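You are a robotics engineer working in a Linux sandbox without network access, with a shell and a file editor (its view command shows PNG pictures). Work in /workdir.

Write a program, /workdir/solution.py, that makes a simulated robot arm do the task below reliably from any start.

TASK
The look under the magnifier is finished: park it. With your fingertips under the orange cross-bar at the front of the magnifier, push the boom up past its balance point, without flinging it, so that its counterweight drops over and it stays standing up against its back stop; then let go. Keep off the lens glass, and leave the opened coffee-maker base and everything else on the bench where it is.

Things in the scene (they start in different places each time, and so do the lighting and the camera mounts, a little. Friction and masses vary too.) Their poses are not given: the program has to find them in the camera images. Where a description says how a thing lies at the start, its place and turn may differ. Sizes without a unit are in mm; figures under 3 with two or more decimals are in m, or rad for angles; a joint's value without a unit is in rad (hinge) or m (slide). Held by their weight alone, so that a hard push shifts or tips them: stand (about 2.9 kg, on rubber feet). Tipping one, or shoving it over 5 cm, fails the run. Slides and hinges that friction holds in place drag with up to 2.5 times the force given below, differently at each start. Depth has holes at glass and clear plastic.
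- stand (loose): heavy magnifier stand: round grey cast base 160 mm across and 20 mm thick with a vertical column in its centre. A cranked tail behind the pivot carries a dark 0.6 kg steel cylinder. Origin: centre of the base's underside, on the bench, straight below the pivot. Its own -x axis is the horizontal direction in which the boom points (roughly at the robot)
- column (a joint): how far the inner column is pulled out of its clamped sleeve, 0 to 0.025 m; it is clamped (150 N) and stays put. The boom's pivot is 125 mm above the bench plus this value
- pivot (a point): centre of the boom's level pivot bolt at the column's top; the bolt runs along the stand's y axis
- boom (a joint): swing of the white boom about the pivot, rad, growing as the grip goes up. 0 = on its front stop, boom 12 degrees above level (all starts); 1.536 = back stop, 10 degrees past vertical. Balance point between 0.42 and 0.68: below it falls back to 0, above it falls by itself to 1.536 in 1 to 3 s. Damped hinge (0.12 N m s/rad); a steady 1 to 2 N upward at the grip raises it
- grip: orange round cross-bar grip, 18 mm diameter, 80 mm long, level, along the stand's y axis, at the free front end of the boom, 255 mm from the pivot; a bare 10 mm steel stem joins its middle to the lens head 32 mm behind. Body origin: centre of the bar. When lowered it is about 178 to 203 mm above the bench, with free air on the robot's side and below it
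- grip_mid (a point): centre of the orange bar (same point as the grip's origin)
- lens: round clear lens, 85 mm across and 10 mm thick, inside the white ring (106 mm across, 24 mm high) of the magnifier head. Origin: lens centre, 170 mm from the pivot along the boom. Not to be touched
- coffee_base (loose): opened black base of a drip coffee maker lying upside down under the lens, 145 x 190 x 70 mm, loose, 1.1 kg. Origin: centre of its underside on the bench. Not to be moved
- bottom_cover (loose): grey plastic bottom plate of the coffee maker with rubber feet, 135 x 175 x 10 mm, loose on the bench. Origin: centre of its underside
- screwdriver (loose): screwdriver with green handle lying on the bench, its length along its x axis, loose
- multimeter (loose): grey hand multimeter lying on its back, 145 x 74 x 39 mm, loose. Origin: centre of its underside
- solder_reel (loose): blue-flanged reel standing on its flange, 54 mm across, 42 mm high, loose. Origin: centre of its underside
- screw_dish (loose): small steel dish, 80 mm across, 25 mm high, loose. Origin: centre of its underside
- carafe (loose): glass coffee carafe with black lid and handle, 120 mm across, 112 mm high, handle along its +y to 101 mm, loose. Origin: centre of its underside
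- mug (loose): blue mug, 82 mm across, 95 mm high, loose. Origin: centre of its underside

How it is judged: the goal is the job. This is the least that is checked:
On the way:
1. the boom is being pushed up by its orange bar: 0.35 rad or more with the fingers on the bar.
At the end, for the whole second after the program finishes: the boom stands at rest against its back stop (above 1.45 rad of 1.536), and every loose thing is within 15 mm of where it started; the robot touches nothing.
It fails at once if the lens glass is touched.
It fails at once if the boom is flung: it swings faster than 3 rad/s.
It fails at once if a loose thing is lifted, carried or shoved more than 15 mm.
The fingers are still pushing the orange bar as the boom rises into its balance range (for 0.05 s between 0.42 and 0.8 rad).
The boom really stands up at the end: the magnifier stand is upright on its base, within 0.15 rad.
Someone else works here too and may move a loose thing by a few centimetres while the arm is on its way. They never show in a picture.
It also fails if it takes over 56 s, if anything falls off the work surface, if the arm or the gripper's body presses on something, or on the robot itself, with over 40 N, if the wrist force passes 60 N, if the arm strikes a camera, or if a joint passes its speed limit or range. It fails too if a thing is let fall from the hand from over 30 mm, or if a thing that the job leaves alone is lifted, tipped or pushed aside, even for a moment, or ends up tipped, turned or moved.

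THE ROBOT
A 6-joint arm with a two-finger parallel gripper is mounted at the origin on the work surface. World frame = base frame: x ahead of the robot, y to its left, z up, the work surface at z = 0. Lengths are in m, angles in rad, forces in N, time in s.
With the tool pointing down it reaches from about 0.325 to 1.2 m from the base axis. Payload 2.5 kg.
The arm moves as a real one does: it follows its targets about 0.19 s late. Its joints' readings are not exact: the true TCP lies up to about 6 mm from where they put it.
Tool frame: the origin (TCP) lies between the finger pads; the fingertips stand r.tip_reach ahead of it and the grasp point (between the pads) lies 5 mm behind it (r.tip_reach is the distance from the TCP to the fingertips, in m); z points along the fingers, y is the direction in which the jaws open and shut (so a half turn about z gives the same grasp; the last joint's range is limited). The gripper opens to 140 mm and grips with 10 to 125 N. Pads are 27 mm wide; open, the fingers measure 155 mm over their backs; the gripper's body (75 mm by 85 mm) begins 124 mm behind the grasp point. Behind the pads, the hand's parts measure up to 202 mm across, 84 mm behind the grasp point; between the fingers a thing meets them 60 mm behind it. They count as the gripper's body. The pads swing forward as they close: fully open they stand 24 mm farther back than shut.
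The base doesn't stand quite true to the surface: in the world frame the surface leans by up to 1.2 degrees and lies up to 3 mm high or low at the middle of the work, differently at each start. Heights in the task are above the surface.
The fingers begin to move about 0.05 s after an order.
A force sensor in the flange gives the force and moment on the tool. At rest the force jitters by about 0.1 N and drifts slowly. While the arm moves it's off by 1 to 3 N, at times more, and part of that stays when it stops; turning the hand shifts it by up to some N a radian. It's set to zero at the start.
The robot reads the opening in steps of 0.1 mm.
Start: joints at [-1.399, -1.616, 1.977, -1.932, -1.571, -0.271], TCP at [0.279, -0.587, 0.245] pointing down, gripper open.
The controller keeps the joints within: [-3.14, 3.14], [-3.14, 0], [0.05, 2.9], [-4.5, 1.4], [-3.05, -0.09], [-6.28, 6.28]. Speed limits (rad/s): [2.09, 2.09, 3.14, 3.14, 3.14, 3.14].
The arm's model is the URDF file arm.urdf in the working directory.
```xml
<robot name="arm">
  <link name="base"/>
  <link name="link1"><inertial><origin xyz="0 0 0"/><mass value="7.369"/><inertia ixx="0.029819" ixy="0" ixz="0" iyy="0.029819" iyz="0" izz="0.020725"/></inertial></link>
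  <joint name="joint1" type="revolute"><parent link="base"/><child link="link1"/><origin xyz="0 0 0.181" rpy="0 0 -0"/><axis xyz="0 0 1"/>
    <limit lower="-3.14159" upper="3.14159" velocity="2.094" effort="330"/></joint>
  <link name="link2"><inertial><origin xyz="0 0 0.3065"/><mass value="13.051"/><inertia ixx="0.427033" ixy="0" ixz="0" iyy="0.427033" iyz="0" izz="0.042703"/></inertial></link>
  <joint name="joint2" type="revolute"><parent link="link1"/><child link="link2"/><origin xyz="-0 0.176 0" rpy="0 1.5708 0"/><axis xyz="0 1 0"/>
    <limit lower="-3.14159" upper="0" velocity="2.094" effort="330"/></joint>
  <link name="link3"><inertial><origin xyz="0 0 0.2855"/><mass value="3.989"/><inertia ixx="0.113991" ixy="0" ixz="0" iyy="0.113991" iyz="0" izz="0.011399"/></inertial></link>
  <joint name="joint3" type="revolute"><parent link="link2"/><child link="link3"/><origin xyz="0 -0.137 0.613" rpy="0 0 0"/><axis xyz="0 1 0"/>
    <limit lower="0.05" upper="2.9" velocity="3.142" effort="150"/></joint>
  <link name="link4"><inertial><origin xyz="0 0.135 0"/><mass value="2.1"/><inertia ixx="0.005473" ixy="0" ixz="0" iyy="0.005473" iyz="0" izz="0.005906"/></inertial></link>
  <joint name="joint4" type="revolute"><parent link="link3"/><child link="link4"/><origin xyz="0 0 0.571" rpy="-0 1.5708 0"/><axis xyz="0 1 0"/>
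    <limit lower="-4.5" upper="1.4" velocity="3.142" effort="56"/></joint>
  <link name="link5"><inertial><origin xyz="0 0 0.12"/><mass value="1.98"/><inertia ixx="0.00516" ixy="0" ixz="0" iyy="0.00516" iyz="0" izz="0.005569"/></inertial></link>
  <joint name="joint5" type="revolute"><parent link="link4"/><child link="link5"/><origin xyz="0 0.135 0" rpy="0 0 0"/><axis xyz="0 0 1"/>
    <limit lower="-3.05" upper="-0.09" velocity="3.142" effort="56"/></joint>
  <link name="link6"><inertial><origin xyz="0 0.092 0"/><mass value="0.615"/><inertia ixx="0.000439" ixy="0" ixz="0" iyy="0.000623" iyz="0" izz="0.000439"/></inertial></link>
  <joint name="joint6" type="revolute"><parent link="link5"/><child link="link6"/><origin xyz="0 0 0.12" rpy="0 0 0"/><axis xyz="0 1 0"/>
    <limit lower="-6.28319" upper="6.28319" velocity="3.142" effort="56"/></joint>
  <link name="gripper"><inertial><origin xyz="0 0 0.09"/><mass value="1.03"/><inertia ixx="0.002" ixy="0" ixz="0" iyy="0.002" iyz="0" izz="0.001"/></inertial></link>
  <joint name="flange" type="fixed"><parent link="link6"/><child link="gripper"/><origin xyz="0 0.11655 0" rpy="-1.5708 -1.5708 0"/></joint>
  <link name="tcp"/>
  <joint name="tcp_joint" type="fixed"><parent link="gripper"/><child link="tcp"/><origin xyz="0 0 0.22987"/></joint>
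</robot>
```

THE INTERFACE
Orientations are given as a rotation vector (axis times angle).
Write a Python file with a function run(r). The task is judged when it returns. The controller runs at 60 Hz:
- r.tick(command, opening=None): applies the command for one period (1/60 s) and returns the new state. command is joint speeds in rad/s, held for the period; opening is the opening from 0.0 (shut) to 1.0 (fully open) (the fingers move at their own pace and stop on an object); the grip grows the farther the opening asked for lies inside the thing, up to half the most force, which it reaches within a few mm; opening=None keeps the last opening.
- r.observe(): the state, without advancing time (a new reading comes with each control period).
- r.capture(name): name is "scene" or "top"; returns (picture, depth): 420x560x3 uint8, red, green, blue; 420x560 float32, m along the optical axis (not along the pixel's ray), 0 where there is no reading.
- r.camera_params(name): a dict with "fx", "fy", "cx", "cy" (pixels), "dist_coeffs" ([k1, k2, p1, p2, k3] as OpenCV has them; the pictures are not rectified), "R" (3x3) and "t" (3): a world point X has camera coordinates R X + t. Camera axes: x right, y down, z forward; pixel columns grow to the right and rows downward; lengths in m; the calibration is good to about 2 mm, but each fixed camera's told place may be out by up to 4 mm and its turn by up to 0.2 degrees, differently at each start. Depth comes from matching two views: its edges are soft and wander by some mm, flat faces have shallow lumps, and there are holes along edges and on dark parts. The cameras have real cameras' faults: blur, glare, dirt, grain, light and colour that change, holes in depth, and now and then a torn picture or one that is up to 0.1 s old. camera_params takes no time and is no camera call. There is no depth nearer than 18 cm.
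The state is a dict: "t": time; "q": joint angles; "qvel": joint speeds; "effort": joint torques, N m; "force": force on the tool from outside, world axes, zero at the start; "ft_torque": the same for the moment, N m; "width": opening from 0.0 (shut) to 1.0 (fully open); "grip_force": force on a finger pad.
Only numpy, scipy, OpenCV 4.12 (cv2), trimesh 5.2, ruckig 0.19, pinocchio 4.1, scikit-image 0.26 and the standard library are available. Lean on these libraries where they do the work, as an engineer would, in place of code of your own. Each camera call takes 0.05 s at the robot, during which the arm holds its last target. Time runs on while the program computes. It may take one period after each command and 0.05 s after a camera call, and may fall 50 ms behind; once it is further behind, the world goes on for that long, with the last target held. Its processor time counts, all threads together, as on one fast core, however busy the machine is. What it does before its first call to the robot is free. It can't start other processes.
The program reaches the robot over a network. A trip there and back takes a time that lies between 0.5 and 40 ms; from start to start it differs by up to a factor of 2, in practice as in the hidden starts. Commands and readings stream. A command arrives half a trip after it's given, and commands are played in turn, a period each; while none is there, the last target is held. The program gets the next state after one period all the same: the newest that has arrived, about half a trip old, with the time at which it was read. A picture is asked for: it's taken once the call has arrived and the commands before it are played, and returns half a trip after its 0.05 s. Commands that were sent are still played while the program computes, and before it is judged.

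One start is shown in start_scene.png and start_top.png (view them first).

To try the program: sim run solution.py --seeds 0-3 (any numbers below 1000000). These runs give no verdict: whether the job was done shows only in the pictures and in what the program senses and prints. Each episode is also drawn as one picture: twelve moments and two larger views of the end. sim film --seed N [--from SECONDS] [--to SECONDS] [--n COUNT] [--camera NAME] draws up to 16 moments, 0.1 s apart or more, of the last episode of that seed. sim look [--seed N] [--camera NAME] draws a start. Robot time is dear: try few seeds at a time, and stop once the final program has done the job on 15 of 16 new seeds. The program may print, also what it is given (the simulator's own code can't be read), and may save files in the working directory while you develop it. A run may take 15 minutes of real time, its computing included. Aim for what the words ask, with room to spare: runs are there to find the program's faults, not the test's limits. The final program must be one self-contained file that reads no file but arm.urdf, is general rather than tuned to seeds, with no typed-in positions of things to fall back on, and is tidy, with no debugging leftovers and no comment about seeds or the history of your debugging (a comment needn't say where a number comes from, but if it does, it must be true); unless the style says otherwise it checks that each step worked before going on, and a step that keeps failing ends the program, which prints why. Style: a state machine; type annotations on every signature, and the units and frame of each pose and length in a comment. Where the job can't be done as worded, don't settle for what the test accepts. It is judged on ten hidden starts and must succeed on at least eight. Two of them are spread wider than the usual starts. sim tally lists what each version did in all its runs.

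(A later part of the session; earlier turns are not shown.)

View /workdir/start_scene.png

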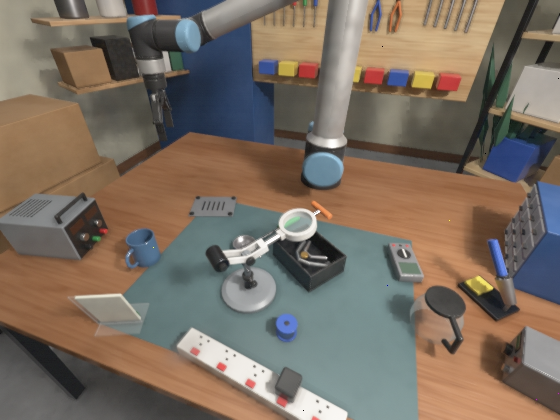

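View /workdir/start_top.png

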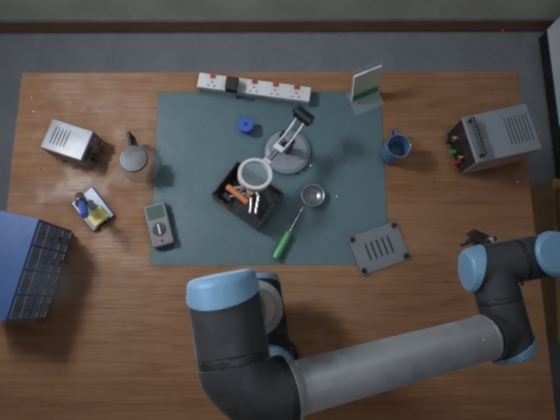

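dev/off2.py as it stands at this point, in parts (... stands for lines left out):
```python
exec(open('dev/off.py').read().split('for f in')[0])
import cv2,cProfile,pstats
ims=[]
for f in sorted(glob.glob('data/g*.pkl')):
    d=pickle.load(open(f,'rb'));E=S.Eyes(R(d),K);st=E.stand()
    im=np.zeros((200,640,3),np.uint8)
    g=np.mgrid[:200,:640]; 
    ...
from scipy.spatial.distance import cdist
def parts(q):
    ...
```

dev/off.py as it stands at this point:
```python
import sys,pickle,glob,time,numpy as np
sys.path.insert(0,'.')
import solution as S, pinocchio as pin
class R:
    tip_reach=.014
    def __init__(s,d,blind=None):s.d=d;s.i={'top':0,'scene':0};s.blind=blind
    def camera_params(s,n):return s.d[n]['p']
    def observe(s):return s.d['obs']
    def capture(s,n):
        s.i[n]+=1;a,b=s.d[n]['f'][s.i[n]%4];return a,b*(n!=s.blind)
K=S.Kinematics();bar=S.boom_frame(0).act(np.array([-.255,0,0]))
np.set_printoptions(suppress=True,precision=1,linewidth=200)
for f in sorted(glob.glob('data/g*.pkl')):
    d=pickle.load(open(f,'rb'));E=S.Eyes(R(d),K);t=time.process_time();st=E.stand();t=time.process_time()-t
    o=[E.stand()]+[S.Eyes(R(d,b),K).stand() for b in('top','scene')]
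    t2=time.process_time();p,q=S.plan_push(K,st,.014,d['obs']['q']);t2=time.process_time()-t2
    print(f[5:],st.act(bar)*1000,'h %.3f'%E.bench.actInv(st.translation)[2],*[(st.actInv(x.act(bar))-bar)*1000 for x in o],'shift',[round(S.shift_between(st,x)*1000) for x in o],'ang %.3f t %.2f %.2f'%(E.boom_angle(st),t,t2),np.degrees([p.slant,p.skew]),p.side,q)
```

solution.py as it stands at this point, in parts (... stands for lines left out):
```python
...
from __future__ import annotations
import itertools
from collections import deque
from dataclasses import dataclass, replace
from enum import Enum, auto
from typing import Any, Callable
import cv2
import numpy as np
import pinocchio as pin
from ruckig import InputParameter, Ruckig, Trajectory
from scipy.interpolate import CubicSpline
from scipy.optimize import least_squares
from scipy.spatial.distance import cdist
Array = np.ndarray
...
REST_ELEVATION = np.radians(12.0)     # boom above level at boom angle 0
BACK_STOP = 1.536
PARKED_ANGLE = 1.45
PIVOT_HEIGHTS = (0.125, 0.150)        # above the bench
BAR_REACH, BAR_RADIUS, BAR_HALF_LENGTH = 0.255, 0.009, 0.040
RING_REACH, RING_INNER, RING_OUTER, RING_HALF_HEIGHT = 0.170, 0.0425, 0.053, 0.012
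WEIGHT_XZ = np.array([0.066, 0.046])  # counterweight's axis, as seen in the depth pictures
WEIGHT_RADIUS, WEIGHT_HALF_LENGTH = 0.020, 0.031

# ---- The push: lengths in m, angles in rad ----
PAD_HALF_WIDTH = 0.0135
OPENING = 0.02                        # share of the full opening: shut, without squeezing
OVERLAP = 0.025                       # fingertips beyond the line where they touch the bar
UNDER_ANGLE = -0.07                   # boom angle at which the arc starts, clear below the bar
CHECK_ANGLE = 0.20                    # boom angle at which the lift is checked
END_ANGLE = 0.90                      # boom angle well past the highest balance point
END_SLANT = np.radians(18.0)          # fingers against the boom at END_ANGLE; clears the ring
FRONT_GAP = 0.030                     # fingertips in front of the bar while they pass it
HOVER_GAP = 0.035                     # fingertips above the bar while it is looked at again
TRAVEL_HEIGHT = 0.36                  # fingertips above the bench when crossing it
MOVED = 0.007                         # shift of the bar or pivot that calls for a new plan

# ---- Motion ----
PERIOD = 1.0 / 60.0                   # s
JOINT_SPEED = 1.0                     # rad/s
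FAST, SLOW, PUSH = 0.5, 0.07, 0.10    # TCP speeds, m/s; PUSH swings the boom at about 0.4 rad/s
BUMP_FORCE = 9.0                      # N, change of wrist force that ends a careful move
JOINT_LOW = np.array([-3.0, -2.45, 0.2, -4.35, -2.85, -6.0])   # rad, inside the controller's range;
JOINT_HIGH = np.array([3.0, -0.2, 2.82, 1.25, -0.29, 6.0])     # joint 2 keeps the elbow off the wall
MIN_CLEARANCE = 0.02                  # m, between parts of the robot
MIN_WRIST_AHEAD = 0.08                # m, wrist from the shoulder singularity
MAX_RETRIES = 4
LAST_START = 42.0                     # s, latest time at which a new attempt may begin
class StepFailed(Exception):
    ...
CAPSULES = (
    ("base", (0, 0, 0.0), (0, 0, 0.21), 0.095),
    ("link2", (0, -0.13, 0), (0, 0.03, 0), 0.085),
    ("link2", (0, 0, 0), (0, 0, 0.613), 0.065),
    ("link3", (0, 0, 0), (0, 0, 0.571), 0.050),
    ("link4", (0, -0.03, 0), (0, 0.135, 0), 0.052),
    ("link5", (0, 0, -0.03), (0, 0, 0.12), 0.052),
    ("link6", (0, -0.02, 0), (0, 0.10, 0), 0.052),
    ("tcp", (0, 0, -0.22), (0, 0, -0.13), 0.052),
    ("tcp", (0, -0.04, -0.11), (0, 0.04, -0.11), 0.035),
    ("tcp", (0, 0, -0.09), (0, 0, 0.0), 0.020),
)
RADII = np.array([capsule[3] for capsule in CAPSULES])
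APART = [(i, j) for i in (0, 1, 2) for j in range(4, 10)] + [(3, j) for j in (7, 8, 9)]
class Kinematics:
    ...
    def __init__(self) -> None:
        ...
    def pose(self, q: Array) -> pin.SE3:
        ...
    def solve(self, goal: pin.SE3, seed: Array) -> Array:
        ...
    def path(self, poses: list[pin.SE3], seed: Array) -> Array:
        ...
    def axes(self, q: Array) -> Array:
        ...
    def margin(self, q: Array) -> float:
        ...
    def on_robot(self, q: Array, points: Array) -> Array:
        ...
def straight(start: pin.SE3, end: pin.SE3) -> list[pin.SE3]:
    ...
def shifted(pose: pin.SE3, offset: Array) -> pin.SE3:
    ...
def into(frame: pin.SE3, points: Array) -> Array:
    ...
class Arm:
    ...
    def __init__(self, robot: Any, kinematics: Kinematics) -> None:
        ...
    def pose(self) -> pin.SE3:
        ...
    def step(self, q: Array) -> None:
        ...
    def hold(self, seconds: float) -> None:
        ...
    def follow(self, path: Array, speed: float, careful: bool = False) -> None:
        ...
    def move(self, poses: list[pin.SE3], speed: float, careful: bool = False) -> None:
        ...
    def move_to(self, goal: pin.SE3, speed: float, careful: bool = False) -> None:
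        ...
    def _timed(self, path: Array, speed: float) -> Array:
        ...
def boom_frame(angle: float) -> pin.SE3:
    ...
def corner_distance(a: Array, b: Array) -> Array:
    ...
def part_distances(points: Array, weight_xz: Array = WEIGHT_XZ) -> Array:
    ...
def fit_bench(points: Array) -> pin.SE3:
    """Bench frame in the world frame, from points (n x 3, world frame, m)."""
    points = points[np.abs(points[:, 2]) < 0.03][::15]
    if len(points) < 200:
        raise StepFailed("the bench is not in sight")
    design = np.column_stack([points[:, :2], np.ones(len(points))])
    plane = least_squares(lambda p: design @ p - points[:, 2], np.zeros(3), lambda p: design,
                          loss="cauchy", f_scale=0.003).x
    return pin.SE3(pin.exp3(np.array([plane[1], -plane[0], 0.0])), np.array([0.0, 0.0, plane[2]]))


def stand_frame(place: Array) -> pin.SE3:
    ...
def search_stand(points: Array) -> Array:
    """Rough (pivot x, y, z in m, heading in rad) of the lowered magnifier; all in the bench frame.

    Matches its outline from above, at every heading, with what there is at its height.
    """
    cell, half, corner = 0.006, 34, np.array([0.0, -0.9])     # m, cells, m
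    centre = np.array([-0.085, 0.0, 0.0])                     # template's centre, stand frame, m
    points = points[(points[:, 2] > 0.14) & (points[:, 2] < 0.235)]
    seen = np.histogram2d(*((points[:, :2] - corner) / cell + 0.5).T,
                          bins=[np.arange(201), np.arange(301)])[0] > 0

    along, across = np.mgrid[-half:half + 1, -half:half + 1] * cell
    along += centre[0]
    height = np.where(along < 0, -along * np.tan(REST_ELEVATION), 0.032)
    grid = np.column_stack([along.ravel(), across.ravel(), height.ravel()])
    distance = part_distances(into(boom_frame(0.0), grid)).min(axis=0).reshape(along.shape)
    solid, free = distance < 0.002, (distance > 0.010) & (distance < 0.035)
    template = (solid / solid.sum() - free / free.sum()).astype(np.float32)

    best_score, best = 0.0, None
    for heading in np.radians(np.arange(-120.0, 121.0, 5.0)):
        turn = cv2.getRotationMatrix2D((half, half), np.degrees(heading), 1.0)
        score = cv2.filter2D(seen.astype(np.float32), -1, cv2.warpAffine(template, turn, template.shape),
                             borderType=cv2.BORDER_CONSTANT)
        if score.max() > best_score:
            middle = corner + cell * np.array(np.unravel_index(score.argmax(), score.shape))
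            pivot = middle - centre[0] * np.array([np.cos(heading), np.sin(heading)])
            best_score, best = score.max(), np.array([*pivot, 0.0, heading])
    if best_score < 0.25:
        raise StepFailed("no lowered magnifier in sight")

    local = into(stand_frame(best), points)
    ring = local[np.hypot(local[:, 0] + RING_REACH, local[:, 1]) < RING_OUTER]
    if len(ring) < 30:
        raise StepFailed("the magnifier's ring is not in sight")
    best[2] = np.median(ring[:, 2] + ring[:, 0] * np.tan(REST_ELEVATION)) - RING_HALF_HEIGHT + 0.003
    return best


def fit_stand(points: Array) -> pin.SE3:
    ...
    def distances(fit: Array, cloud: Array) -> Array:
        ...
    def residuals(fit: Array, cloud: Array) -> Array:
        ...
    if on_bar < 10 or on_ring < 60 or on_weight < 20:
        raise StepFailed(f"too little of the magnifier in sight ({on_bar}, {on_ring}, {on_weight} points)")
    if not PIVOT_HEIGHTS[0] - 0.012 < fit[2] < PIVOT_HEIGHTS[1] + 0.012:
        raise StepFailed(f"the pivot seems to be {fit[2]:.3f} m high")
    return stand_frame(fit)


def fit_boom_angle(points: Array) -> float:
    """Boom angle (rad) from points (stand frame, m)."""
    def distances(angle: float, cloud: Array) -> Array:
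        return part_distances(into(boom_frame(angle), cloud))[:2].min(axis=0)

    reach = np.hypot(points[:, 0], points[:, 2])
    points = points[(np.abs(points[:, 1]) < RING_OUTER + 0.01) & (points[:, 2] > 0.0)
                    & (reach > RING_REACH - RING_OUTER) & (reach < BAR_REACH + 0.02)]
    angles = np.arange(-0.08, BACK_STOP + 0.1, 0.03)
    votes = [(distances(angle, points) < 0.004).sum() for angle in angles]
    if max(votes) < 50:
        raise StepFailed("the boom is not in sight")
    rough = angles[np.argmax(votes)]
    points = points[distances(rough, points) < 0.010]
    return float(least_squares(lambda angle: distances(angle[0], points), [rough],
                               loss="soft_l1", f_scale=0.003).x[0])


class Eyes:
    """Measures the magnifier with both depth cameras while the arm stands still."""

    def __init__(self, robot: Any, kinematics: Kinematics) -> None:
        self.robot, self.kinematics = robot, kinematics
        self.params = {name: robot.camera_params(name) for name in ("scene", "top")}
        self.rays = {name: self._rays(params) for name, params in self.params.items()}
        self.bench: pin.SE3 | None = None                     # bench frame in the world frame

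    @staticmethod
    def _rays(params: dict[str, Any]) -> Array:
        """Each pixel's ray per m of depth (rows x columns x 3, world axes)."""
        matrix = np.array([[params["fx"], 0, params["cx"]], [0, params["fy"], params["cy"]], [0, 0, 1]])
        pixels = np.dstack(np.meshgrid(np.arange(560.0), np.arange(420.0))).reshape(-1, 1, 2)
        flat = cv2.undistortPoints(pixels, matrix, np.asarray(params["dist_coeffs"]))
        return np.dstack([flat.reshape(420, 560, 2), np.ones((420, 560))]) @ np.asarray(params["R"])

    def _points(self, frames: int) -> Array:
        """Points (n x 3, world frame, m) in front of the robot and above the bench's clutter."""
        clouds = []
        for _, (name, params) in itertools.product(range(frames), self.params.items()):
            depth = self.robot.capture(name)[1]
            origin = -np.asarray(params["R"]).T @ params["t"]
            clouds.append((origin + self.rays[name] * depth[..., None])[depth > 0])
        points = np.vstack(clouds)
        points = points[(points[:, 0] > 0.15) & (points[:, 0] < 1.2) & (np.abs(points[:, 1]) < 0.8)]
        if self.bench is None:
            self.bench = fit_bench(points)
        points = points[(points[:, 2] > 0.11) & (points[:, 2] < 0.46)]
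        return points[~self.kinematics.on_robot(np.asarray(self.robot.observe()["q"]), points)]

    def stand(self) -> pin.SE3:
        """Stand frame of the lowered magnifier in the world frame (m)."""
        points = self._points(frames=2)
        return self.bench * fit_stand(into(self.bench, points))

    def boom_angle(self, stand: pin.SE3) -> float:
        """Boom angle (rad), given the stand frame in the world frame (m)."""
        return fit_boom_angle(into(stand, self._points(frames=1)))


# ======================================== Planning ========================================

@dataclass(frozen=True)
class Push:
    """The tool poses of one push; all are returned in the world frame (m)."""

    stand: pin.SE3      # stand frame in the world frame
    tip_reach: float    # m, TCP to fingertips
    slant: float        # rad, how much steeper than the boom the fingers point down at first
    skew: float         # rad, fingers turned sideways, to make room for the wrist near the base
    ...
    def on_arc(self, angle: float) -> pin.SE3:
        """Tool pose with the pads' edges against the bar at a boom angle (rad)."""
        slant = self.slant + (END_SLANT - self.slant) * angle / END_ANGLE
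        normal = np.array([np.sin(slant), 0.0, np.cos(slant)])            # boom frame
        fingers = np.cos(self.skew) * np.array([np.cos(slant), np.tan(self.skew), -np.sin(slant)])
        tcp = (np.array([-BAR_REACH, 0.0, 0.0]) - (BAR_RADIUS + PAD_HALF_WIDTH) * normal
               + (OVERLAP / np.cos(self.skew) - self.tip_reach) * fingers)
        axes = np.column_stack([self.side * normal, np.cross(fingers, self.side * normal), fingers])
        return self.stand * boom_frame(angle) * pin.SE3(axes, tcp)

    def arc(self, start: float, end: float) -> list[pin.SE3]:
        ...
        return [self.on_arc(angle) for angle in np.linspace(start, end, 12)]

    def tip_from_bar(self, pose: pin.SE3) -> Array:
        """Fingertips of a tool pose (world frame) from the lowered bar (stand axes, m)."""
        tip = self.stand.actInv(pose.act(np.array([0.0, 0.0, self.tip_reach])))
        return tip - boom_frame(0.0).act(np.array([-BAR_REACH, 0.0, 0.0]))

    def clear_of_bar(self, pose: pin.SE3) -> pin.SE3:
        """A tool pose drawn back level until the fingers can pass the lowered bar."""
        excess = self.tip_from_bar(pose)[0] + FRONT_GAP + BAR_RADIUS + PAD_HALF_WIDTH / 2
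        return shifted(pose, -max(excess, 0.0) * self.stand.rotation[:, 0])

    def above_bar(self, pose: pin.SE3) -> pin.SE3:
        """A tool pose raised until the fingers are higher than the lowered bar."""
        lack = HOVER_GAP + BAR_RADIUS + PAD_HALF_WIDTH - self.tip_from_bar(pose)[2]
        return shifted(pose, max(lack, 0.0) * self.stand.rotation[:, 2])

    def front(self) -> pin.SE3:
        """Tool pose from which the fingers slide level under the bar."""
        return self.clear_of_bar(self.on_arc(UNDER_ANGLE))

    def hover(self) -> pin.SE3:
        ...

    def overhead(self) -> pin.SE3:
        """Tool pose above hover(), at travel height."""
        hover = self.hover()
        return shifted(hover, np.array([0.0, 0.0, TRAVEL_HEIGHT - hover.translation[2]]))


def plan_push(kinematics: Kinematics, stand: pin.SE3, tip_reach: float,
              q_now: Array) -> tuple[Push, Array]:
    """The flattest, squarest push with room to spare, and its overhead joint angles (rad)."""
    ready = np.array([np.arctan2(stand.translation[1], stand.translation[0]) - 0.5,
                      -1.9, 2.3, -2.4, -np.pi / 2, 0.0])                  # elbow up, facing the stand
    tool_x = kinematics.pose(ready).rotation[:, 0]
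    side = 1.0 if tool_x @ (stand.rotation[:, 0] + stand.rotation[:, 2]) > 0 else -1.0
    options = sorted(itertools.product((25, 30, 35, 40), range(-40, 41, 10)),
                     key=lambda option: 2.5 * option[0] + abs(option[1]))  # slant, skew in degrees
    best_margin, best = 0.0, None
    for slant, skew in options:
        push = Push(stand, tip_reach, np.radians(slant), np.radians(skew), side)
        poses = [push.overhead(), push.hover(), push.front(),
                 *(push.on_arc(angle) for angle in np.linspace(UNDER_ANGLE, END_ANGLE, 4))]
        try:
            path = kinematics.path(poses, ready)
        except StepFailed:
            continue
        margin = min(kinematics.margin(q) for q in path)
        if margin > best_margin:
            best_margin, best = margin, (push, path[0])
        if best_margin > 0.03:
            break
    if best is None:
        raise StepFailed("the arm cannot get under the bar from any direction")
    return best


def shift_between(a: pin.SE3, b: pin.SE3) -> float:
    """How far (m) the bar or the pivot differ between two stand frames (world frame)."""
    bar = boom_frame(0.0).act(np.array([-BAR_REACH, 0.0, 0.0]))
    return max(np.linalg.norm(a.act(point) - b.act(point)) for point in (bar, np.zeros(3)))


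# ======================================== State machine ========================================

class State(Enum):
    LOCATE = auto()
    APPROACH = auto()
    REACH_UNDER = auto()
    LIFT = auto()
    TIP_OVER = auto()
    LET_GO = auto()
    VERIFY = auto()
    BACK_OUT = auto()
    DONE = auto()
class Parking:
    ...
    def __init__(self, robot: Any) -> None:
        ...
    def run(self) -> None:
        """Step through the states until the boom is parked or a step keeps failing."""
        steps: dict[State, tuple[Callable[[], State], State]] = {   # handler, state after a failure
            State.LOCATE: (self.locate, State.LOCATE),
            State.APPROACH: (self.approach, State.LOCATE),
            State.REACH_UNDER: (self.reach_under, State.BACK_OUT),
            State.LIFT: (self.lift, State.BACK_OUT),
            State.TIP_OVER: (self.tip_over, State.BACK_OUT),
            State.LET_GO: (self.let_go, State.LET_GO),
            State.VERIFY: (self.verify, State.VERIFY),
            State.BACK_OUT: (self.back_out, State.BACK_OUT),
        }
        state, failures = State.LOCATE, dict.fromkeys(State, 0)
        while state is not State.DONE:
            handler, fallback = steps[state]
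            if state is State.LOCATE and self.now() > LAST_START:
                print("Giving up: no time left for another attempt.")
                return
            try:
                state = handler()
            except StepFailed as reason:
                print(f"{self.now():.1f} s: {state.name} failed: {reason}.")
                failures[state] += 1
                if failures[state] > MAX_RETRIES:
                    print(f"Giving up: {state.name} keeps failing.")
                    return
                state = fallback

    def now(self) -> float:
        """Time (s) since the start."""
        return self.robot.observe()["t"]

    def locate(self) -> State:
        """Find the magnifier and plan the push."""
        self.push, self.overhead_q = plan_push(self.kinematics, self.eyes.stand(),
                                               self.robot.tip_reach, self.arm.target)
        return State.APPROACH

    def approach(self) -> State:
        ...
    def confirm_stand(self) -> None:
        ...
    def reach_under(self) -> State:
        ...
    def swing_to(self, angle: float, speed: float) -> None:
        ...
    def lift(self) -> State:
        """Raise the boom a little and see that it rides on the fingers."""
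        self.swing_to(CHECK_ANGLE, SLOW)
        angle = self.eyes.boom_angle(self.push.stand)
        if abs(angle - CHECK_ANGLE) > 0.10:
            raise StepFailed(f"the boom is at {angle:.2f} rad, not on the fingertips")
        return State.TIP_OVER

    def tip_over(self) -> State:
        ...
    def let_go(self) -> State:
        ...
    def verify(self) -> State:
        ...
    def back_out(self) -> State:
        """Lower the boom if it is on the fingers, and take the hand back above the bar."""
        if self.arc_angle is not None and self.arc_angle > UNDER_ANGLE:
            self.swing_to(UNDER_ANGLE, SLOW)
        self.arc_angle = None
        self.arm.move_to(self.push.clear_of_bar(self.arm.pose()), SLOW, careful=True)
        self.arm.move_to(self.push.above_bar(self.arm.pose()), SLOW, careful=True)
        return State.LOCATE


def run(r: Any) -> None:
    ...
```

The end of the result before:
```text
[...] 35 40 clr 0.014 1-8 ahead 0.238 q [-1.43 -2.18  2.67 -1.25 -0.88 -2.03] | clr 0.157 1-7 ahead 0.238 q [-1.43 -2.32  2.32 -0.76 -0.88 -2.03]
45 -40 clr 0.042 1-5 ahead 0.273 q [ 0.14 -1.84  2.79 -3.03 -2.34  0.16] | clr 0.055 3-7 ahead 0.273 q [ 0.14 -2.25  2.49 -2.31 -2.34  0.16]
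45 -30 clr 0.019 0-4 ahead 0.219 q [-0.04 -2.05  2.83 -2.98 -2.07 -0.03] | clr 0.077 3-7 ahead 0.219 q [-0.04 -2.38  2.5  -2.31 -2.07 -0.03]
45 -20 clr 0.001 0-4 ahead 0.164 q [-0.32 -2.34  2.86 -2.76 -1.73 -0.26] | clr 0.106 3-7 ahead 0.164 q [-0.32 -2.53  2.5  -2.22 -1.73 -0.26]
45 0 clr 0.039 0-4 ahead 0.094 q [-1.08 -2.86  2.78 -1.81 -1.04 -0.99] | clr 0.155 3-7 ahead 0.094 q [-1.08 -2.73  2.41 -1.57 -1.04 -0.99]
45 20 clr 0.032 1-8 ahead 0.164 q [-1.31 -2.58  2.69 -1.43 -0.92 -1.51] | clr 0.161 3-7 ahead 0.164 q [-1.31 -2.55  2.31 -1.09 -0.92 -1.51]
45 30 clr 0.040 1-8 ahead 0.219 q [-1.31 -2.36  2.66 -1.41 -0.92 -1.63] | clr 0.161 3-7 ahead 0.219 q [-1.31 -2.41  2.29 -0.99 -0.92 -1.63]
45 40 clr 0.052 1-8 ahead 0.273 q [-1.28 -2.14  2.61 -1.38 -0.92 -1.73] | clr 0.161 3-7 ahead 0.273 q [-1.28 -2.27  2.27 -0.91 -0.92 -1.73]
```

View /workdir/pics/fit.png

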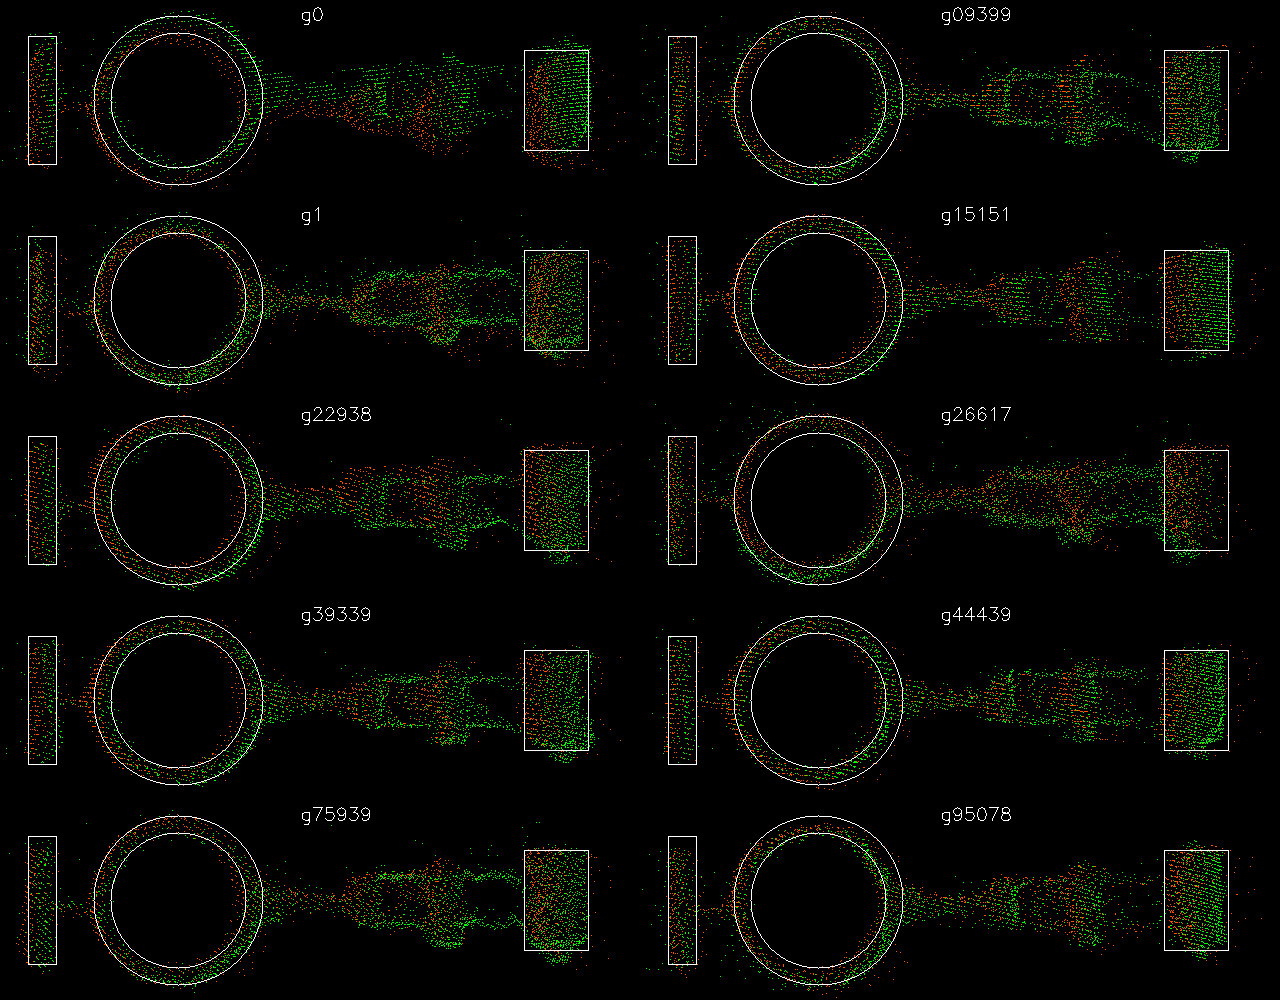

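```bash
cd /workdir; cat > dev/ed1.py <<'E'
s=open('solution.py').read()
def rep(a,b):
    global s
    assert s.count(a)==1,(s.count(a),a); s=s.replace(a,b)
def between(a,b,new):
    global s
    i=s.index(a);j=s.index(b,i);s=s[:i]+new+s[j:]
between('OVERLAP = 0.025','HOVER_GAP','''OVERLAP = 0.024                       # least length of fingertip beyond its contact with the bar
SLIP = 0.02                           # m more overlap per rad of extra slant; given up as the boom
                                      # rises, so that friction drags the bar up and cannot jam it
MIN_SLANT = np.radians(18.0)          # fingers steeper than the boom, to pass below the ring
UNDER_ANGLE = -0.10                   # boom angle at which the arc starts, clear below the bar
CHECK_ANGLE = 0.20                    # boom angle at which the lift is checked
END_ANGLE = 0.90                      # boom angle well past the highest balance point
''')
rep('MOVED = 0.007 ','MOVED = 0.008 ')
rep('cell, half, corner = 0.006, 34,','cell, half, corner = 0.007, 29,')
rep('''    seen = np.histogram2d(*((points[:, :2] - corner) / cell + 0.5).T,
                          bins=[np.arange(201), np.arange(301)])[0] > 0
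''','''    if len(points) < 100:
        raise StepFailed("nothing stands at the magnifier's height")
    corner = points[:, :2].min(axis=0)
    cells = np.round((points[:, :2] - corner) / cell).astype(int)
    seen = np.zeros(cells.max(axis=0) + 1, np.float32)
    seen[cells[:, 0], cells[:, 1]] = 1.0
''')
rep('cell, half, corner = 0.007, 29, np.array([0.0, -0.9])     # m, cells, m','cell, half = 0.007, 29                                    # m, cells')
rep('''np.arange(-120.0, 121.0, 5.0)''','np.arange(-102.0, 103.0, 6.0)')
rep('''        score = cv2.filter2D(seen.astype(np.float32), -1, cv2.warpAffine(template, turn, template.shape),
''','''        score = cv2.filter2D(seen, -1, cv2.warpAffine(template, turn, template.shape),
''')
rep('''def fit_boom_angle(''','''def fit_offset(points: Array) -> Array:
    """Shift (m, boom axes) that lays one camera's points (boom frame, m) on the bar and ring."""
    def distances(shift: Array, cloud: Array) -> Array:
        return part_distances(cloud + shift)[:2].min(axis=0)

    points = points[distances(np.zeros(3), points) < 0.012]
    if len(points) < 100:
        return np.zeros(3)
    return least_squares(distances, np.zeros(3), args=(points,), loss="soft_l1", f_scale=0.003).x


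def fit_boom_angle(''')
between('class Eyes:','# ======================================== Planning','''class Camera:
    """A fixed depth camera."""

    def __init__(self, robot: Any, name: str) -> None:
        self.robot, self.name = robot, name
        params = robot.camera_params(name)
        rotation = np.asarray(params["R"])
        matrix = np.array([[params["fx"], 0, params["cx"]], [0, params["fy"], params["cy"]], [0, 0, 1]])
        pixels = np.dstack(np.meshgrid(np.arange(560.0), np.arange(420.0))).reshape(-1, 1, 2)
        flat = cv2.undistortPoints(pixels, matrix, np.asarray(params["dist_coeffs"]))[:, 0]
        self.rays = np.column_stack([flat, np.ones(len(flat))]) @ rotation   # world axes, per m of depth
        self.origin = -rotation.T @ params["t"]                              # world frame, m

    def points(self, low: float, high: float) -> Array:
        """New points (n x 3, world frame, m) in front of the robot between two heights (m)."""
        depth = self.robot.capture(self.name)[1].ravel()
        height = self.origin[2] + self.rays[:, 2] * depth
        keep = np.flatnonzero((depth > 0) & (height > low) & (height < high))
        points = self.origin + self.rays[keep] * depth[keep, None]
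        return points[(points[:, 0] > 0.15) & (points[:, 0] < 1.2) & (np.abs(points[:, 1]) < 0.8)]


class Eyes:
    """Measures the magnifier with both depth cameras while the arm stands still."""

    def __init__(self, robot: Any, kinematics: Kinematics) -> None:
        self.robot, self.kinematics = robot, kinematics
        self.cameras = [Camera(robot, name) for name in ("scene", "top")]
        self.bench = pin.SE3.Identity()                       # bench frame in the world frame

    def calibrate(self) -> None:
        """Find the bench and make the cameras agree on the magnifier, each meeting the other halfway.

        After this, the arm hiding the magnifier from one camera does not shift its measured place.
        """
        self.bench = fit_bench(np.vstack([camera.points(-0.03, 0.03) for camera in self.cameras]))
        clouds = [self._points(camera, frames=3) for camera in self.cameras]
        boom = self.bench * fit_stand(into(self.bench, np.vstack(clouds))) * boom_frame(0.0)
        offsets = np.array([boom.rotation @ fit_offset(into(boom, cloud)) for cloud in clouds])
        for camera, offset in zip(self.cameras, offsets - offsets.mean(axis=0)):
            camera.origin = camera.origin + offset

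    def _points(self, camera: Camera, frames: int) -> Array:
        """Points (n x 3, world frame, m) at the heights the boom can have, less the robot's."""
        points = np.vstack([camera.points(0.11, 0.46) for _ in range(frames)])
        return points[~self.kinematics.on_robot(np.asarray(self.robot.observe()["q"]), points)]

    def stand(self) -> pin.SE3:
        """Stand frame of the lowered magnifier in the world frame (m)."""
        points = np.vstack([self._points(camera, frames=2) for camera in self.cameras])
        return self.bench * fit_stand(into(self.bench, points))

    def boom_angle(self, stand: pin.SE3) -> float:
        """Boom angle (rad), given the stand frame in the world frame (m)."""
        points = np.vstack([self._points(camera, frames=1) for camera in self.cameras])
        return fit_boom_angle(into(stand, points))


''')
rep('points = points[np.abs(points[:, 2]) < 0.03][::15]','points = points[::25]')
rep('from points (n x 3, world frame, m)."""\n    points = points[::25]','from points near its top (n x 3, world frame, m)."""\n    points = points[::25]')
rep('''    slant: float        # rad, how much steeper than the boom the fingers point down at first
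''','''    pitch: float        # rad, fingers below level at first, seen along the bar
''')
rep('''        slant = self.slant + (END_SLANT - self.slant) * angle / END_ANGLE
''','''        own_slant = self.pitch - REST_ELEVATION - angle
        slant = np.logaddexp(own_slant / 0.08, MIN_SLANT / 0.08) * 0.08   # the larger, smoothly
        overlap = OVERLAP + SLIP * (slant - MIN_SLANT)
''')
rep('(OVERLAP / np.cos','(overlap / np.cos')
between('    def clear_of_bar','    def above_bar','''    def drawn_back(self, pose: pin.SE3) -> pin.SE3:
        """A tool pose drawn back along the fingers until their tips are level with the lowered bar."""
        fingers = pose.rotation[:, 2]
        return shifted(pose, min(self.tip_from_bar(pose)[2], 0.0) / abs(fingers[2]) * fingers)

''')
rep('''from which the fingers slide level under the bar."""
        return self.clear_of_bar(''','''from which the fingers slide lengthwise under the bar."""
        return self.drawn_back(''')
rep('self.push.clear_of_bar(','self.push.drawn_back(')
rep('''(25, 30, 35, 40), range(-40, 41, 10)),
                     key=lambda option: 2.5 * option[0] + abs(option[1]))  # slant, skew in degrees''','''range(40, 66, 5), range(-40, 41, 10)),
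                     key=lambda option: 2.5 * option[0] + abs(option[1]))  # pitch, skew in degrees''')
rep('for slant, skew in options','for pitch, skew in options')
rep('np.radians(slant), np.radians(skew)','np.radians(pitch), np.radians(skew)')
rep('''def plan_push(kinematics: Kinematics, stand: pin.SE3, tip_reach: float,
              q_now: Array) -> tuple[Push, Array]:
    """The flattest, squarest push with room to spare, and its overhead joint angles (rad)."""''','''def plan_push(kinematics: Kinematics, stand: pin.SE3, tip_reach: float) -> tuple[Push, Array]:
    """The flattest, squarest push with room to spare, and its overhead joint angles (rad).

    stand is the stand frame in the world frame; tip_reach is in m.
    """''')
rep('''plan_push(self.kinematics, self.eyes.stand(),
                                               self.robot.tip_reach, self.arm.target)''','plan_push(self.kinematics, self.eyes.stand(), self.robot.tip_reach)')
rep('''class State(Enum):
''','''class State(Enum):
    CALIBRATE = auto()
''')
rep('''            State.LOCATE: (self''','''            State.CALIBRATE: (self.calibrate, State.CALIBRATE),
            State.LOCATE: (self''')
rep('state, failures = State.LOCATE,','state, failures = State.CALIBRATE,')
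rep('''    def locate(self)''','''    def calibrate(self) -> State:
        """Line the cameras up while the arm is out of their way."""
        self.eyes.calibrate()
        return State.LOCATE

    def locate(self)''')
rep('''        if abs(angle - CHECK_ANGLE) > 0.10:
''','''        if angle < CHECK_ANGLE - 0.12:
            self.arc_angle = None             # the hand is above the bar and must not swing back down
        if abs(angle - CHECK_ANGLE) > 0.12:
''')
open('solution.py','w').write(s)
E
python3 dev/ed1.py
python3 - <<'E'
s=open('dev/off.py').read().split('for f in')[0]
s+='''for f in sorted(glob.glob('data/g*.pkl')):
    d=pickle.load(open(f,'rb'));r=R(d);E=S.Eyes(r,K);E.calibrate();t=time.process_time();st=E.stand();t=time.process_time()-t
    o=[E.stand()]
    for r.blind in('top','scene'):o.append(E.stand())
    r.blind=None
    t2=time.process_time();p,q=S.plan_push(K,st,.014);t2=time.process_time()-t2
    print(f[5:],st.act(bar)*1000,'h %.3f'%E.bench.actInv(st.translation)[2],*[(st.actInv(x.act(bar))-bar)*1000 for x in o],'shift',[round(S.shift_between(st,x)*1000) for x in o],'ang %.3f t %.2f %.2f'%(E.boom_angle(st),t,t2),np.degrees([p.pitch,p.skew]),q)
'''
open('dev/off.py','w').write(s)
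E
cat > dev/reach.py <<'E'
exec(open('dev/off.py').read().split('for f in')[0])
q0=np.array([-1.399,-1.616,1.977,-1.932,-1.571,-0.271]);h=K.pose(q0);q1=K.solve(S.shifted(h,np.array([0,0,.36-h.translation[2]])),q0)
for az in(0,.7,-.6):
 for r in(.36,.39,.42,.45,.5,.6,.7):
  row=[]
  for rel in(-1.2,-.9,-.6,-.3,0,.3,.6,.9,1.2):
    y=az+rel;st=pin.SE3(pin.utils.rotate('z',y),np.array([r*np.cos(az)+.249*np.cos(y),r*np.sin(az)+.249*np.sin(y),.125]))
    try:
        p,q=S.plan_push(K,st,.014)
        Q=K.path(S.straight(p.overhead(),p.hover())+S.straight(p.hover(),p.front())+S.straight(p.front(),p.on_arc(S.UNDER_ANGLE))+p.arc(S.UNDER_ANGLE,.9)+[S.shifted(p.on_arc(.9),st.rotation@np.array([-.05,0,.05]))],q)
        cr=np.linspace(q1,q,20)
        row.append('%2d/%3d m%3d z%3d'%(round(np.degrees(p.pitch)),round(np.degrees(p.skew)),1000*min(K.margin(x) for x in np.vstack([Q,cr])),1000*min(p.tip_from_bar(K.pose(x))[2] for x in cr)))
    except S.StepFailed as e:row.append('       x        ')
  print(az,r,' | '.join(row))
E
export OMP_NUM_THREADS=1; python3 dev/off.py; python3 dev/reach.py
```

```text
g0.pkl [433.1 -33.8 185. ] h 0.131 [-0.9 -0.7  1.1] [ 7.6 -0.9 -0.5] [-1.5  1.3  1. ] shift [2, 8, 2] ang -0.001 t 0.39 0.02 [40. 20.] [-1.5 -2.2  2.2 -0.9 -1.  -2.3]
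g09399.pkl [460.2 -28.3 193.7] h 0.140 [0.6 1.6 1.5] [-4.3 -5.   0.3] [-2.9 -6.2  1.8] shift [2, 7, 7] ang 0.003 t 0.33 0.06 [40. 40.] [-1.6 -2.2  2.3 -0.8 -0.9 -2.2]
g1.pkl [460.6  83.1 204.9] h 0.144 [0.6 5.2 0. ] [-3.3  0.5  0.2] [ 0.6  3.4 -0.1] shift [5, 4, 3] ang 0.001 t 0.36 0.01 [45.  0.] [ 0.4 -2.2  2.4 -2.2 -2.2  0.9]
g15151.pkl [449.2  31.4 198.6] h 0.146 [-0.1 -0.3 -0.6] [ 5.4 -1.7 -1.6] [-0.   2.1 -0.1] shift [1, 6, 3] ang 0.004 t 0.48 0.07 [40. 40.] [-1.5 -2.1  2.3 -0.8 -1.  -2.2]
g22938.pkl [472.3  59.6 200.4] h 0.145 [-0.7  1.5  0.9] [ 1.4 -1.5 -0.1] [-0.6  1.3  1.8] shift [2, 2, 2] ang 0.001 t 0.34 0.07 [ 50. -20.] [ 0.3 -2.2  2.4 -2.2 -2.2  0.5]
g26617.pkl [456.7 -25.4 192.7] h 0.138 [-0.9  1.5  0.1] [-5.7 -7.5  0.7] [-0.6  2.   0.7] shift [2, 9, 2] ang -0.001 t 0.35 0.02 [ 45. -10.] [ 0.2 -2.1  2.3 -2.  -2.3  1.1]
g39339.pkl [464.1 -39.1 205.7] h 0.149 [-0.5 -0.4  0.2] [ 6.3  3.5 -0.8] [-0.9 -0.3  0.2] shift [1, 7, 1] ang 0.001 t 0.41 0.07 [40. 40.] [-1.6 -2.2  2.3 -0.8 -0.9 -2.2]
g44439.pkl [466.3  15.3 198.9] h 0.139 [-0.2  2.1  0.5] [ 2.  -5.3  0.6] [0.  0.2 0.7] shift [2, 6, 3] ang -0.001 t 0.30 0.09 [45. 40.] [-1.4 -2.2  2.3 -0.8 -0.9 -2. ]
g75939.pkl [527.3 107.8 180.4] h 0.125 [ 0.7 -0.3 -0.1] [ 0.8 -0.2  0.2] [ 0.   0.5 -1.2] shift [1, 1, 1] ang 0.002 t 0.33 0.00 [40.  0.] [ 0.4 -2.   2.4 -2.4 -2.3  0.9]
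g95078.pkl [394.8 216.6 191.4] h 0.131 [1.2 8.6 0.1] [0.6 1.5 0. ] [0.4 6.7 0.3] shift [9, 2, 7] ang 0.001 t 0.35 0.04 [ 45. -20.] [ 0.9 -2.1  2.3 -2.  -2.4  1.1]
0 0.36 45/  0 m 33 z162 | 45/-20 m 30 z152 | 55/-30 m 34 z157 | 65/-40 m 33 z156 | 65/-40 m  1 z167 | 65/ 40 m 35 z152 | 40/ 40 m 44 z125 | 40/ 20 m 39 z140 | 40/ 10 m 64 z141
0 0.39 45/  0 m 34 z159 | 45/-10 m 32 z161 | 55/-20 m 35 z167 | 60/-40 m 29 z152 | 65/ 40 m 29 z162 | 50/ 40 m 35 z142 | 40/ 30 m 45 z136 | 40/ 10 m 34 z150 | 40/  0 m 57 z148
0 0.42 45/  0 m 34 z156 | 45/-10 m 33 z157 | 50/-20 m 36 z162 | 60/-30 m 39 z165 | 55/ 40 m 32 z157 | 40/ 40 m 52 z131 | 40/ 20 m 46 z149 | 40/ 10 m 71 z148 | 40/  0 m 91 z146
0 0.45 45/  0 m 34 z153 | 45/-10 m 33 z154 | 45/-20 m 30 z154 | 50/-30 m 30 z157 | 50/ 40 m 48 z153 | 40/ 30 m 51 z147 | 40/ 10 m 36 z162 | 40/  0 m 57 z158 | 40/  0 m 98 z145
0 0.5 40/ 10 m 30 z148 | 40/  0 m 33 z153 | 45/-10 m 35 z161 | 50/-20 m 32 z165 | 40/ 40 m 44 z144 | 40/ 20 m 37 z161 | 40/ 10 m 54 z158 | 40/  0 m 68 z154 | 40/  0 m 98 z143
0 0.6 40/ 10 m 31 z141 | 40/  0 m 36 z144 | 40/  0 m 45 z154 | 40/-10 m 31 z157 | 50/  0 m 34 z167 | 40/ 10 m 36 z163 | 40/  0 m 50 z159 | 40/  0 m 98 z146 | 40/  0 m 98 z140
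0 0.7 40/ 10 m 33 z138 | 40/  0 m 37 z140 | 40/  0 m 59 z144 | 40/  0 m 55 z150 | 40/  0 m 38 z155 | 40/  0 m 51 z153 | 40/  0 m 92 z146 | 40/  0 m 98 z140 | 40/  0 m 98 z140
0.7 0.36 45/  0 m 33 z162 | 45/-20 m 30 z152 | 55/-30 m 34 z157 | 65/-40 m 33 z156 | 65/-40 m  1 z167 | 65/ 40 m 35 z152 | 40/ 40 m 44 z125 | 40/ 20 m 39 z140 | 40/ 10 m 64 z141
0.7 0.39 45/  0 m 34 z159 | 45/-10 m 32 z161 | 55/-20 m 35 z167 | 60/-40 m 29 z152 | 65/ 40 m 29 z162 | 50/ 40 m 35 z142 | 40/ 30 m 45 z136 | 40/ 10 m 34 z150 | 40/  0 m 57 z148
0.7 0.42 45/  0 m 34 z156 | 45/-10 m 33 z157 | 50/-20 m 36 z162 | 60/-30 m 39 z165 | 55/ 40 m 32 z157 | 40/ 40 m 52 z131 | 40/ 20 m 46 z149 | 40/ 10 m 71 z148 | 40/  0 m 91 z146
0.7 0.45 45/  0 m 34 z153 | 45/-10 m 33 z154 | 45/-20 m 30 z154 | 50/-30 m 30 z157 | 50/ 40 m 48 z153 | 40/ 30 m 51 z147 | 40/ 10 m 36 z162 | 40/  0 m 57 z158 | 40/  0 m 98 z145
0.7 0.5 40/ 10 m 30 z148 | 40/  0 m 33 z153 | 45/-10 m 35 z161 | 50/-20 m 32 z165 | 40/ 40 m 44 z144 | 40/ 20 m 37 z161 | 40/ 10 m 54 z158 | 40/  0 m 68 z154 | 40/  0 m 98 z143
0.7 0.6 40/ 10 m 31 z141 | 40/  0 m 36 z144 | 40/  0 m 45 z154 | 40/-10 m 31 z157 | 50/  0 m 34 z167 | 40/ 10 m 36 z163 | 40/  0 m 50 z159 | 40/  0 m 98 z146 | 40/  0 m 98 z140
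0.7 0.7 40/ 10 m 33 z138 | 40/  0 m 37 z140 | 40/  0 m 59 z144 | 40/  0 m 55 z150 | 40/  0 m 38 z155 | 40/  0 m 51 z153 | 40/  0 m 92 z146 | 40/  0 m 98 z140 | 40/  0 m 98 z140
-0.6 0.36 45/  0 m 33 z162 | 45/-20 m 30 z152 | 55/-30 m 34 z157 | 65/-40 m 33 z156 | 65/-40 m  1 z167 | 65/ 40 m 35 z152 | 40/ 40 m 44 z125 | 40/ 20 m 39 z140 | 40/ 10 m 64 z141
-0.6 0.39 45/  0 m 34 z159 | 45/-10 m 32 z161 | 55/-20 m 35 z167 | 60/-40 m 29 z152 | 65/ 40 m 29 z162 | 50/ 40 m 35 z142 | 40/ 30 m 45 z136 | 40/ 10 m 34 z150 | 40/  0 m 57 z148
-0.6 0.42 45/  0 m 34 z156 | 45/-10 m 33 z157 | 50/-20 m 36 z162 | 60/-30 m 39 z165 | 55/ 40 m 32 z157 | 40/ 40 m 52 z131 | 40/ 20 m 46 z149 | 40/ 10 m 71 z148 | 40/  0 m 91 z146
-0.6 0.45 45/  0 m 34 z153 | 45/-10 m 33 z154 | 45/-20 m 30 z154 | 50/-30 m 30 z157 | 50/ 40 m 48 z153 | 40/ 30 m 51 z147 | 40/ 10 m 36 z162 | 40/  0 m 57 z158 | 40/  0 m 98 z145
-0.6 0.5 40/ 10 m 30 z148 | 40/  0 m 33 z153 | 45/-10 m 35 z161 | 50/-20 m 32 z165 | 40/ 40 m 44 z144 | 40/ 20 m 37 z161 | 40/ 10 m 54 z158 | 40/  0 m 68 z154 | 40/  0 m 98 z143
-0.6 0.6 40/ 10 m 31 z141 | 40/  0 m 36 z144 | 40/  0 m 45 z154 | 40/-10 m 31 z157 | 50/  0 m 34 z167 | 40/ 10 m 36 z163 | 40/  0 m 50 z159 | 40/  0 m 98 z146 | 40/  0 m 98 z140
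-0.6 0.7 40/ 10 m 33 z138 | 40/  0 m 37 z140 | 40/  0 m 59 z144 | 40/  0 m 55 z150 | 40/  0 m 38 z155 | 40/  0 m 51 z153 | 40/  0 m 92 z146 | 40/  0 m 98 z140 | 40/  0 m 98 z140
```

```bash
cd /workdir; cat > dev/conv.py <<'E'
exec(open('dev/off.py').read().split('for f in')[0])
for f in ['g95078','g1','g26617','g09399','g39339']:
    d=pickle.load(open(f'data/{f}.pkl','rb'));r=R(d);E=S.Eyes(r,K);E.calibrate();st=E.stand();print(f)
    for c in E.cameras:
      for i in range(4):
        P=E._points(c,1);L=S.into(st*S.boom_frame(0),P);D=S.part_distances(L)
        x=E.bench*S.fit_stand(S.into(E.bench,P))
        print('  ',c.name,(st.actInv(x.act(bar))-bar)*1000,st.actInv(x.translation)*1000,[ (L[D[k]<.012].mean(0)*1000) for k in range(3)],(D<.012).sum(1))
E
OMP_NUM_THREADS=1 python3 dev/conv.py
```

```text
g95078
   scene [ 3.1  5.8 -0. ] [ 3.1  1.9 -0. ] [array([-255.5,    7.1,    3.8]), array([-156.9,    6.9,    7.5]), array([69.7,  0.4, 61.3])] [104 400 437]
   scene [-1.1 -0.4  0.4] [-1.1  0.6  0.4] [array([-255.4,    6.8,    4.3]), array([-154.8,    4.6,    7.7]), array([69.6,  0.5, 61.3])] [ 95 385 442]
   scene [ 1.5  1.4 -0.2] [ 1.5 -0.2 -0.2] [array([-255.1,    6.4,    3.4]), array([-156. ,    6.1,    7.5]), array([69.8,  0.8, 61. ])] [ 97 400 450]
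   scene [ 0.3  2.6 -0.1] [ 0.3 -1.2 -0.1] [array([-255.6,    7.9,    3.2]), array([-156.6,    5.9,    7.7]), array([69.6, -0.1, 60.6])] [106 398 447]
   top [ 0.  7. -0.] [-0.1  1.4 -0. ] [array([-257.1,    7.2,    0.7]), array([-174.8,    4.4,    5.5]), array([63. , -3.3, 58.8])] [108 362 217]
   top [0.5 1.6 1.1] [0.5 0.4 1.1] [array([-256.8,    7.1,   -0.1]), array([-174.6,    5.9,    5.7]), array([61. , -3.4, 58.1])] [100 371 212]
   top [-1.2  6.  -0.3] [-1.3  2.2 -0.3] [array([-256.8,    5.9,    0.8]), array([-174.3,    1.7,    5. ]), array([62.9, -3.4, 57. ])] [106 342 209]
   top [-1.1  9.7 -0.3] [-1.2  2.4 -0.3] [array([-256.1,    7.8,   -0.5]), array([-172.4,    3.4,    5.4]), array([61.7, -3. , 58.1])] [111 357 225]
g1
   scene [-3.8 -1.1  0.8] [-3.8 -0.9  0.8] [array([-256.5,    5. ,    5.1]), array([-160.4,   14.1,    6.8]), array([63.6,  8.7, 59.4])] [ 94 362 348]
   scene [-1.3  0.6  0.2] [-1.3 -0.4  0.2] [array([-256.6,    4.8,    5.8]), array([-161.9,   14.5,    6.4]), array([63.7,  8.4, 59.2])] [ 96 380 349]
   scene [1.7 2.1 0.6] [1.7 0.2 0.6] [array([-257.2,    5.9,    3.7]), array([-162.6,   14.4,    7.4]), array([63.5,  7. , 59.4])] [ 95 393 341]
   scene [-2.   0.3 -0.3] [-2.  -1.  -0.3] [array([-257.2,    5. ,    4. ]), array([-162. ,   13. ,    6.5]), array([63.5,  7.4, 59.1])] [ 97 391 344]
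   top [0.8 5.9 0.3] [0.8 2.9 0.3] [array([-256.8,    3. ,    1.1]), array([-174.2,    2.2,    5. ]), array([61.7, -0.7, 60. ])] [125 323 233]
   top [ 0.4  2.9 -0.2] [ 0.4  2.8 -0.2] [array([-256.5,    2.7,    0.9]), array([-174. ,    0.1,    5.2]), array([63., -1., 60.])] [120 377 217]
   top [ 0.6 -2.5  0.7] [0.6 0.4 0.7] [array([-256.2,    4.2,    1.7]), array([-171.2,   -1.7,    5.7]), array([61.5, -1.8, 59.8])] [120 333 233]
   top [ 0.2 -0.1 -0.1] [ 0.2  1.4 -0.1] [array([-256.1,    2.9,    1.5]), array([-176. ,   -0.6,    5.3]), array([62.3, -0.8, 60.2])] [114 345 221]
g26617
   scene [-5.  -6.3  0.4] [-5.  -0.9  0.4] [array([-257.3,   -1.1,    3.9]), array([-169.5,   12.5,    6.4]), array([56.9,  8.7, 57.6])] [ 76 273 254]
   scene [-5.8 -6.3  0.9] [-5.8 -3.4  0.9] [array([-258. ,    0.2,    4.2]), array([-165.1,   13. ,    6.6]), array([55.5,  7.1, 55.6])] [ 79 337 227]
   scene [-6.7 -7.5  1. ] [-6.7 -3.1  1. ] [array([-257.6,   -2.4,    3.6]), array([-164.9,   12.5,    5.7]), array([56.7,  5.6, 57.3])] [ 78 330 227]
   scene [-4.7 -7.1  0.9] [-4.8 -0.9  0.9] [array([-258. ,    2.7,    5.4]), array([-165.6,   12.6,    6.2]), array([54.5,  5.7, 56.1])] [ 76 342 189]
   top [ 0.5 -0.4  1.4] [ 0.5 -1.9  1.4] [array([-258.7,   -5.1,    1.1]), array([-173.2,   -1.6,    5.8]), array([58.3, -4.4, 59.3])] [112 305 226]
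   top [-0.9  1.8 -0. ] [-0.9 -0.7 -0. ] [array([-258.7,   -2.3,   -0.1]), array([-177.8,   -4. ,    4.7]), array([59.9, -3.8, 57.8])] [114 299 237]
   top [ 0.7  2.1 -0. ] [ 0.7 -1.5 -0. ] [array([-257.4,   -4.1,    0. ]), array([-173.8,   -4. ,    4.9]), array([59.7, -5.2, 59. ])] [103 307 212]
   top [ 0.2 -0.6 -0. ] [ 0.2 -0.6 -0. ] [array([-258. ,   -3.6,    0.4]), array([-171.3,   -6.6,    5.1]), array([59.1, -5.2, 58.2])] [113 322 201]
g09399
   scene [-5.6 -7.2  2.6] [-5.7 -1.6  2.6] [array([-258.3,    0. ,    4.8]), array([-158.3,    4.6,    7.9]), array([61.1,  7.3, 63. ])] [ 95 361 309]
   scene [1.2 1.6 2.1] [1.2 0.1 2.1] [array([-259.2,   -3.1,    3.6]), array([-158.8,    5.9,    8.6]), array([63.2,  3.4, 62.6])] [100 346 362]
   scene [-6.4 -5.3  1.3] [-6.5 -0.7  1.3] [array([-258. ,   10.3,    4.4]), array([-159.7,    4.9,    8. ]), array([64.3,  7.3, 62.3])] [ 65 363 395]
   scene [-3.5 -4.5 -0.1] [-3.6 -0.7 -0.1] [array([-258.1,   -2.1,    3.7]), array([-159.4,    5.4,    7.8]), array([63.4,  4.8, 62.9])] [ 99 355 381]
   top [-1.4 -4.7  2.1] [-1.4 -2.4  2.1] [array([-255.7,   -2.6,    0.1]), array([-181.7,    2.2,    6.6]), array([58.5, -1.6, 61.8])] [102 313 184]
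   top [-3.4 -5.8  1.5] [-3.4 -4.2  1.5] [array([-255.5,    0.7,    1.1]), array([-178.1,    5. ,    6.7]), array([59.1, -1.6, 60.2])] [ 98 297 182]
   top [0.6 1.5 0.6] [ 0.6 -2.2  0.6] [array([-253.4,   -1.5,    1.3]), array([-177.3,    3. ,    6.4]), array([58.4, -0.5, 60.6])] [ 99 311 166]
   top [ 1.1 -5.  -0.8] [ 1.1 -2.2 -0.8] [array([-254.8,   -0.9,    0.9]), array([-184. ,   -5.4,    3.4]), array([59.2, -1.9, 58.8])] [ 96 215 193]
g39339
   scene [ 5.8  2.4 -1. ] [ 5.8  2.1 -1. ] [array([-253.8,    3. ,    2.9]), array([-156.9,    7.6,    8.4]), array([70. ,  4.2, 62.4])] [ 91 365 310]
   scene [ 5.7 -0.2 -0.8] [ 5.7  1.2 -0.8] [array([-252.1,    4. ,    4. ]), array([-161. ,    7.8,    7.9]), array([65.8,  7.2, 61.6])] [ 91 316 300]
   scene [ 6.7  2.6 -0.1] [ 6.7  0.3 -0.1] [array([-252.3,    0.8,    4. ]), array([-157.5,    7.5,    7.9]), array([68.5,  8.1, 61.2])] [ 86 378 349]
   scene [ 4.6  6.3 -1.2] [ 4.6  1.4 -1.2] [array([-253.5,    1.9,    3.8]), array([-156.7,    7.4,    8.2]), array([69.5,  6.5, 61.9])] [ 93 373 372]
   top [-1.1 -0.5  1.5] [-1.1  0.6  1.5] [array([-255. ,    4.3,   -0.5]), array([-181.7,    0.5,    5.3]), array([59.6,  0.5, 55.6])] [ 96 338 223]
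   top [-0.6  3.2 -0.8] [-0.6  1.1 -0.8] [array([-256. ,    4.8,   -1.1]), array([-179.4,    1.3,    5. ]), array([59.2,  0.2, 58. ])] [104 368 205]
   top [-0.7  1.2 -0.2] [-0.7  2.7 -0.2] [array([-255.7,    5.4,    0.9]), array([-179.6,    4.6,    5.2]), array([59.2,  0.7, 58.4])] [101 331 206]
   top [ 0.1  3.1 -0.2] [ 0.1  1.8 -0.2] [array([-255.2,    2.5,   -0.6]), array([-180.1,    1.8,    4.8]), array([62.2,  1.7, 55.4])] [ 93 337 151]
```

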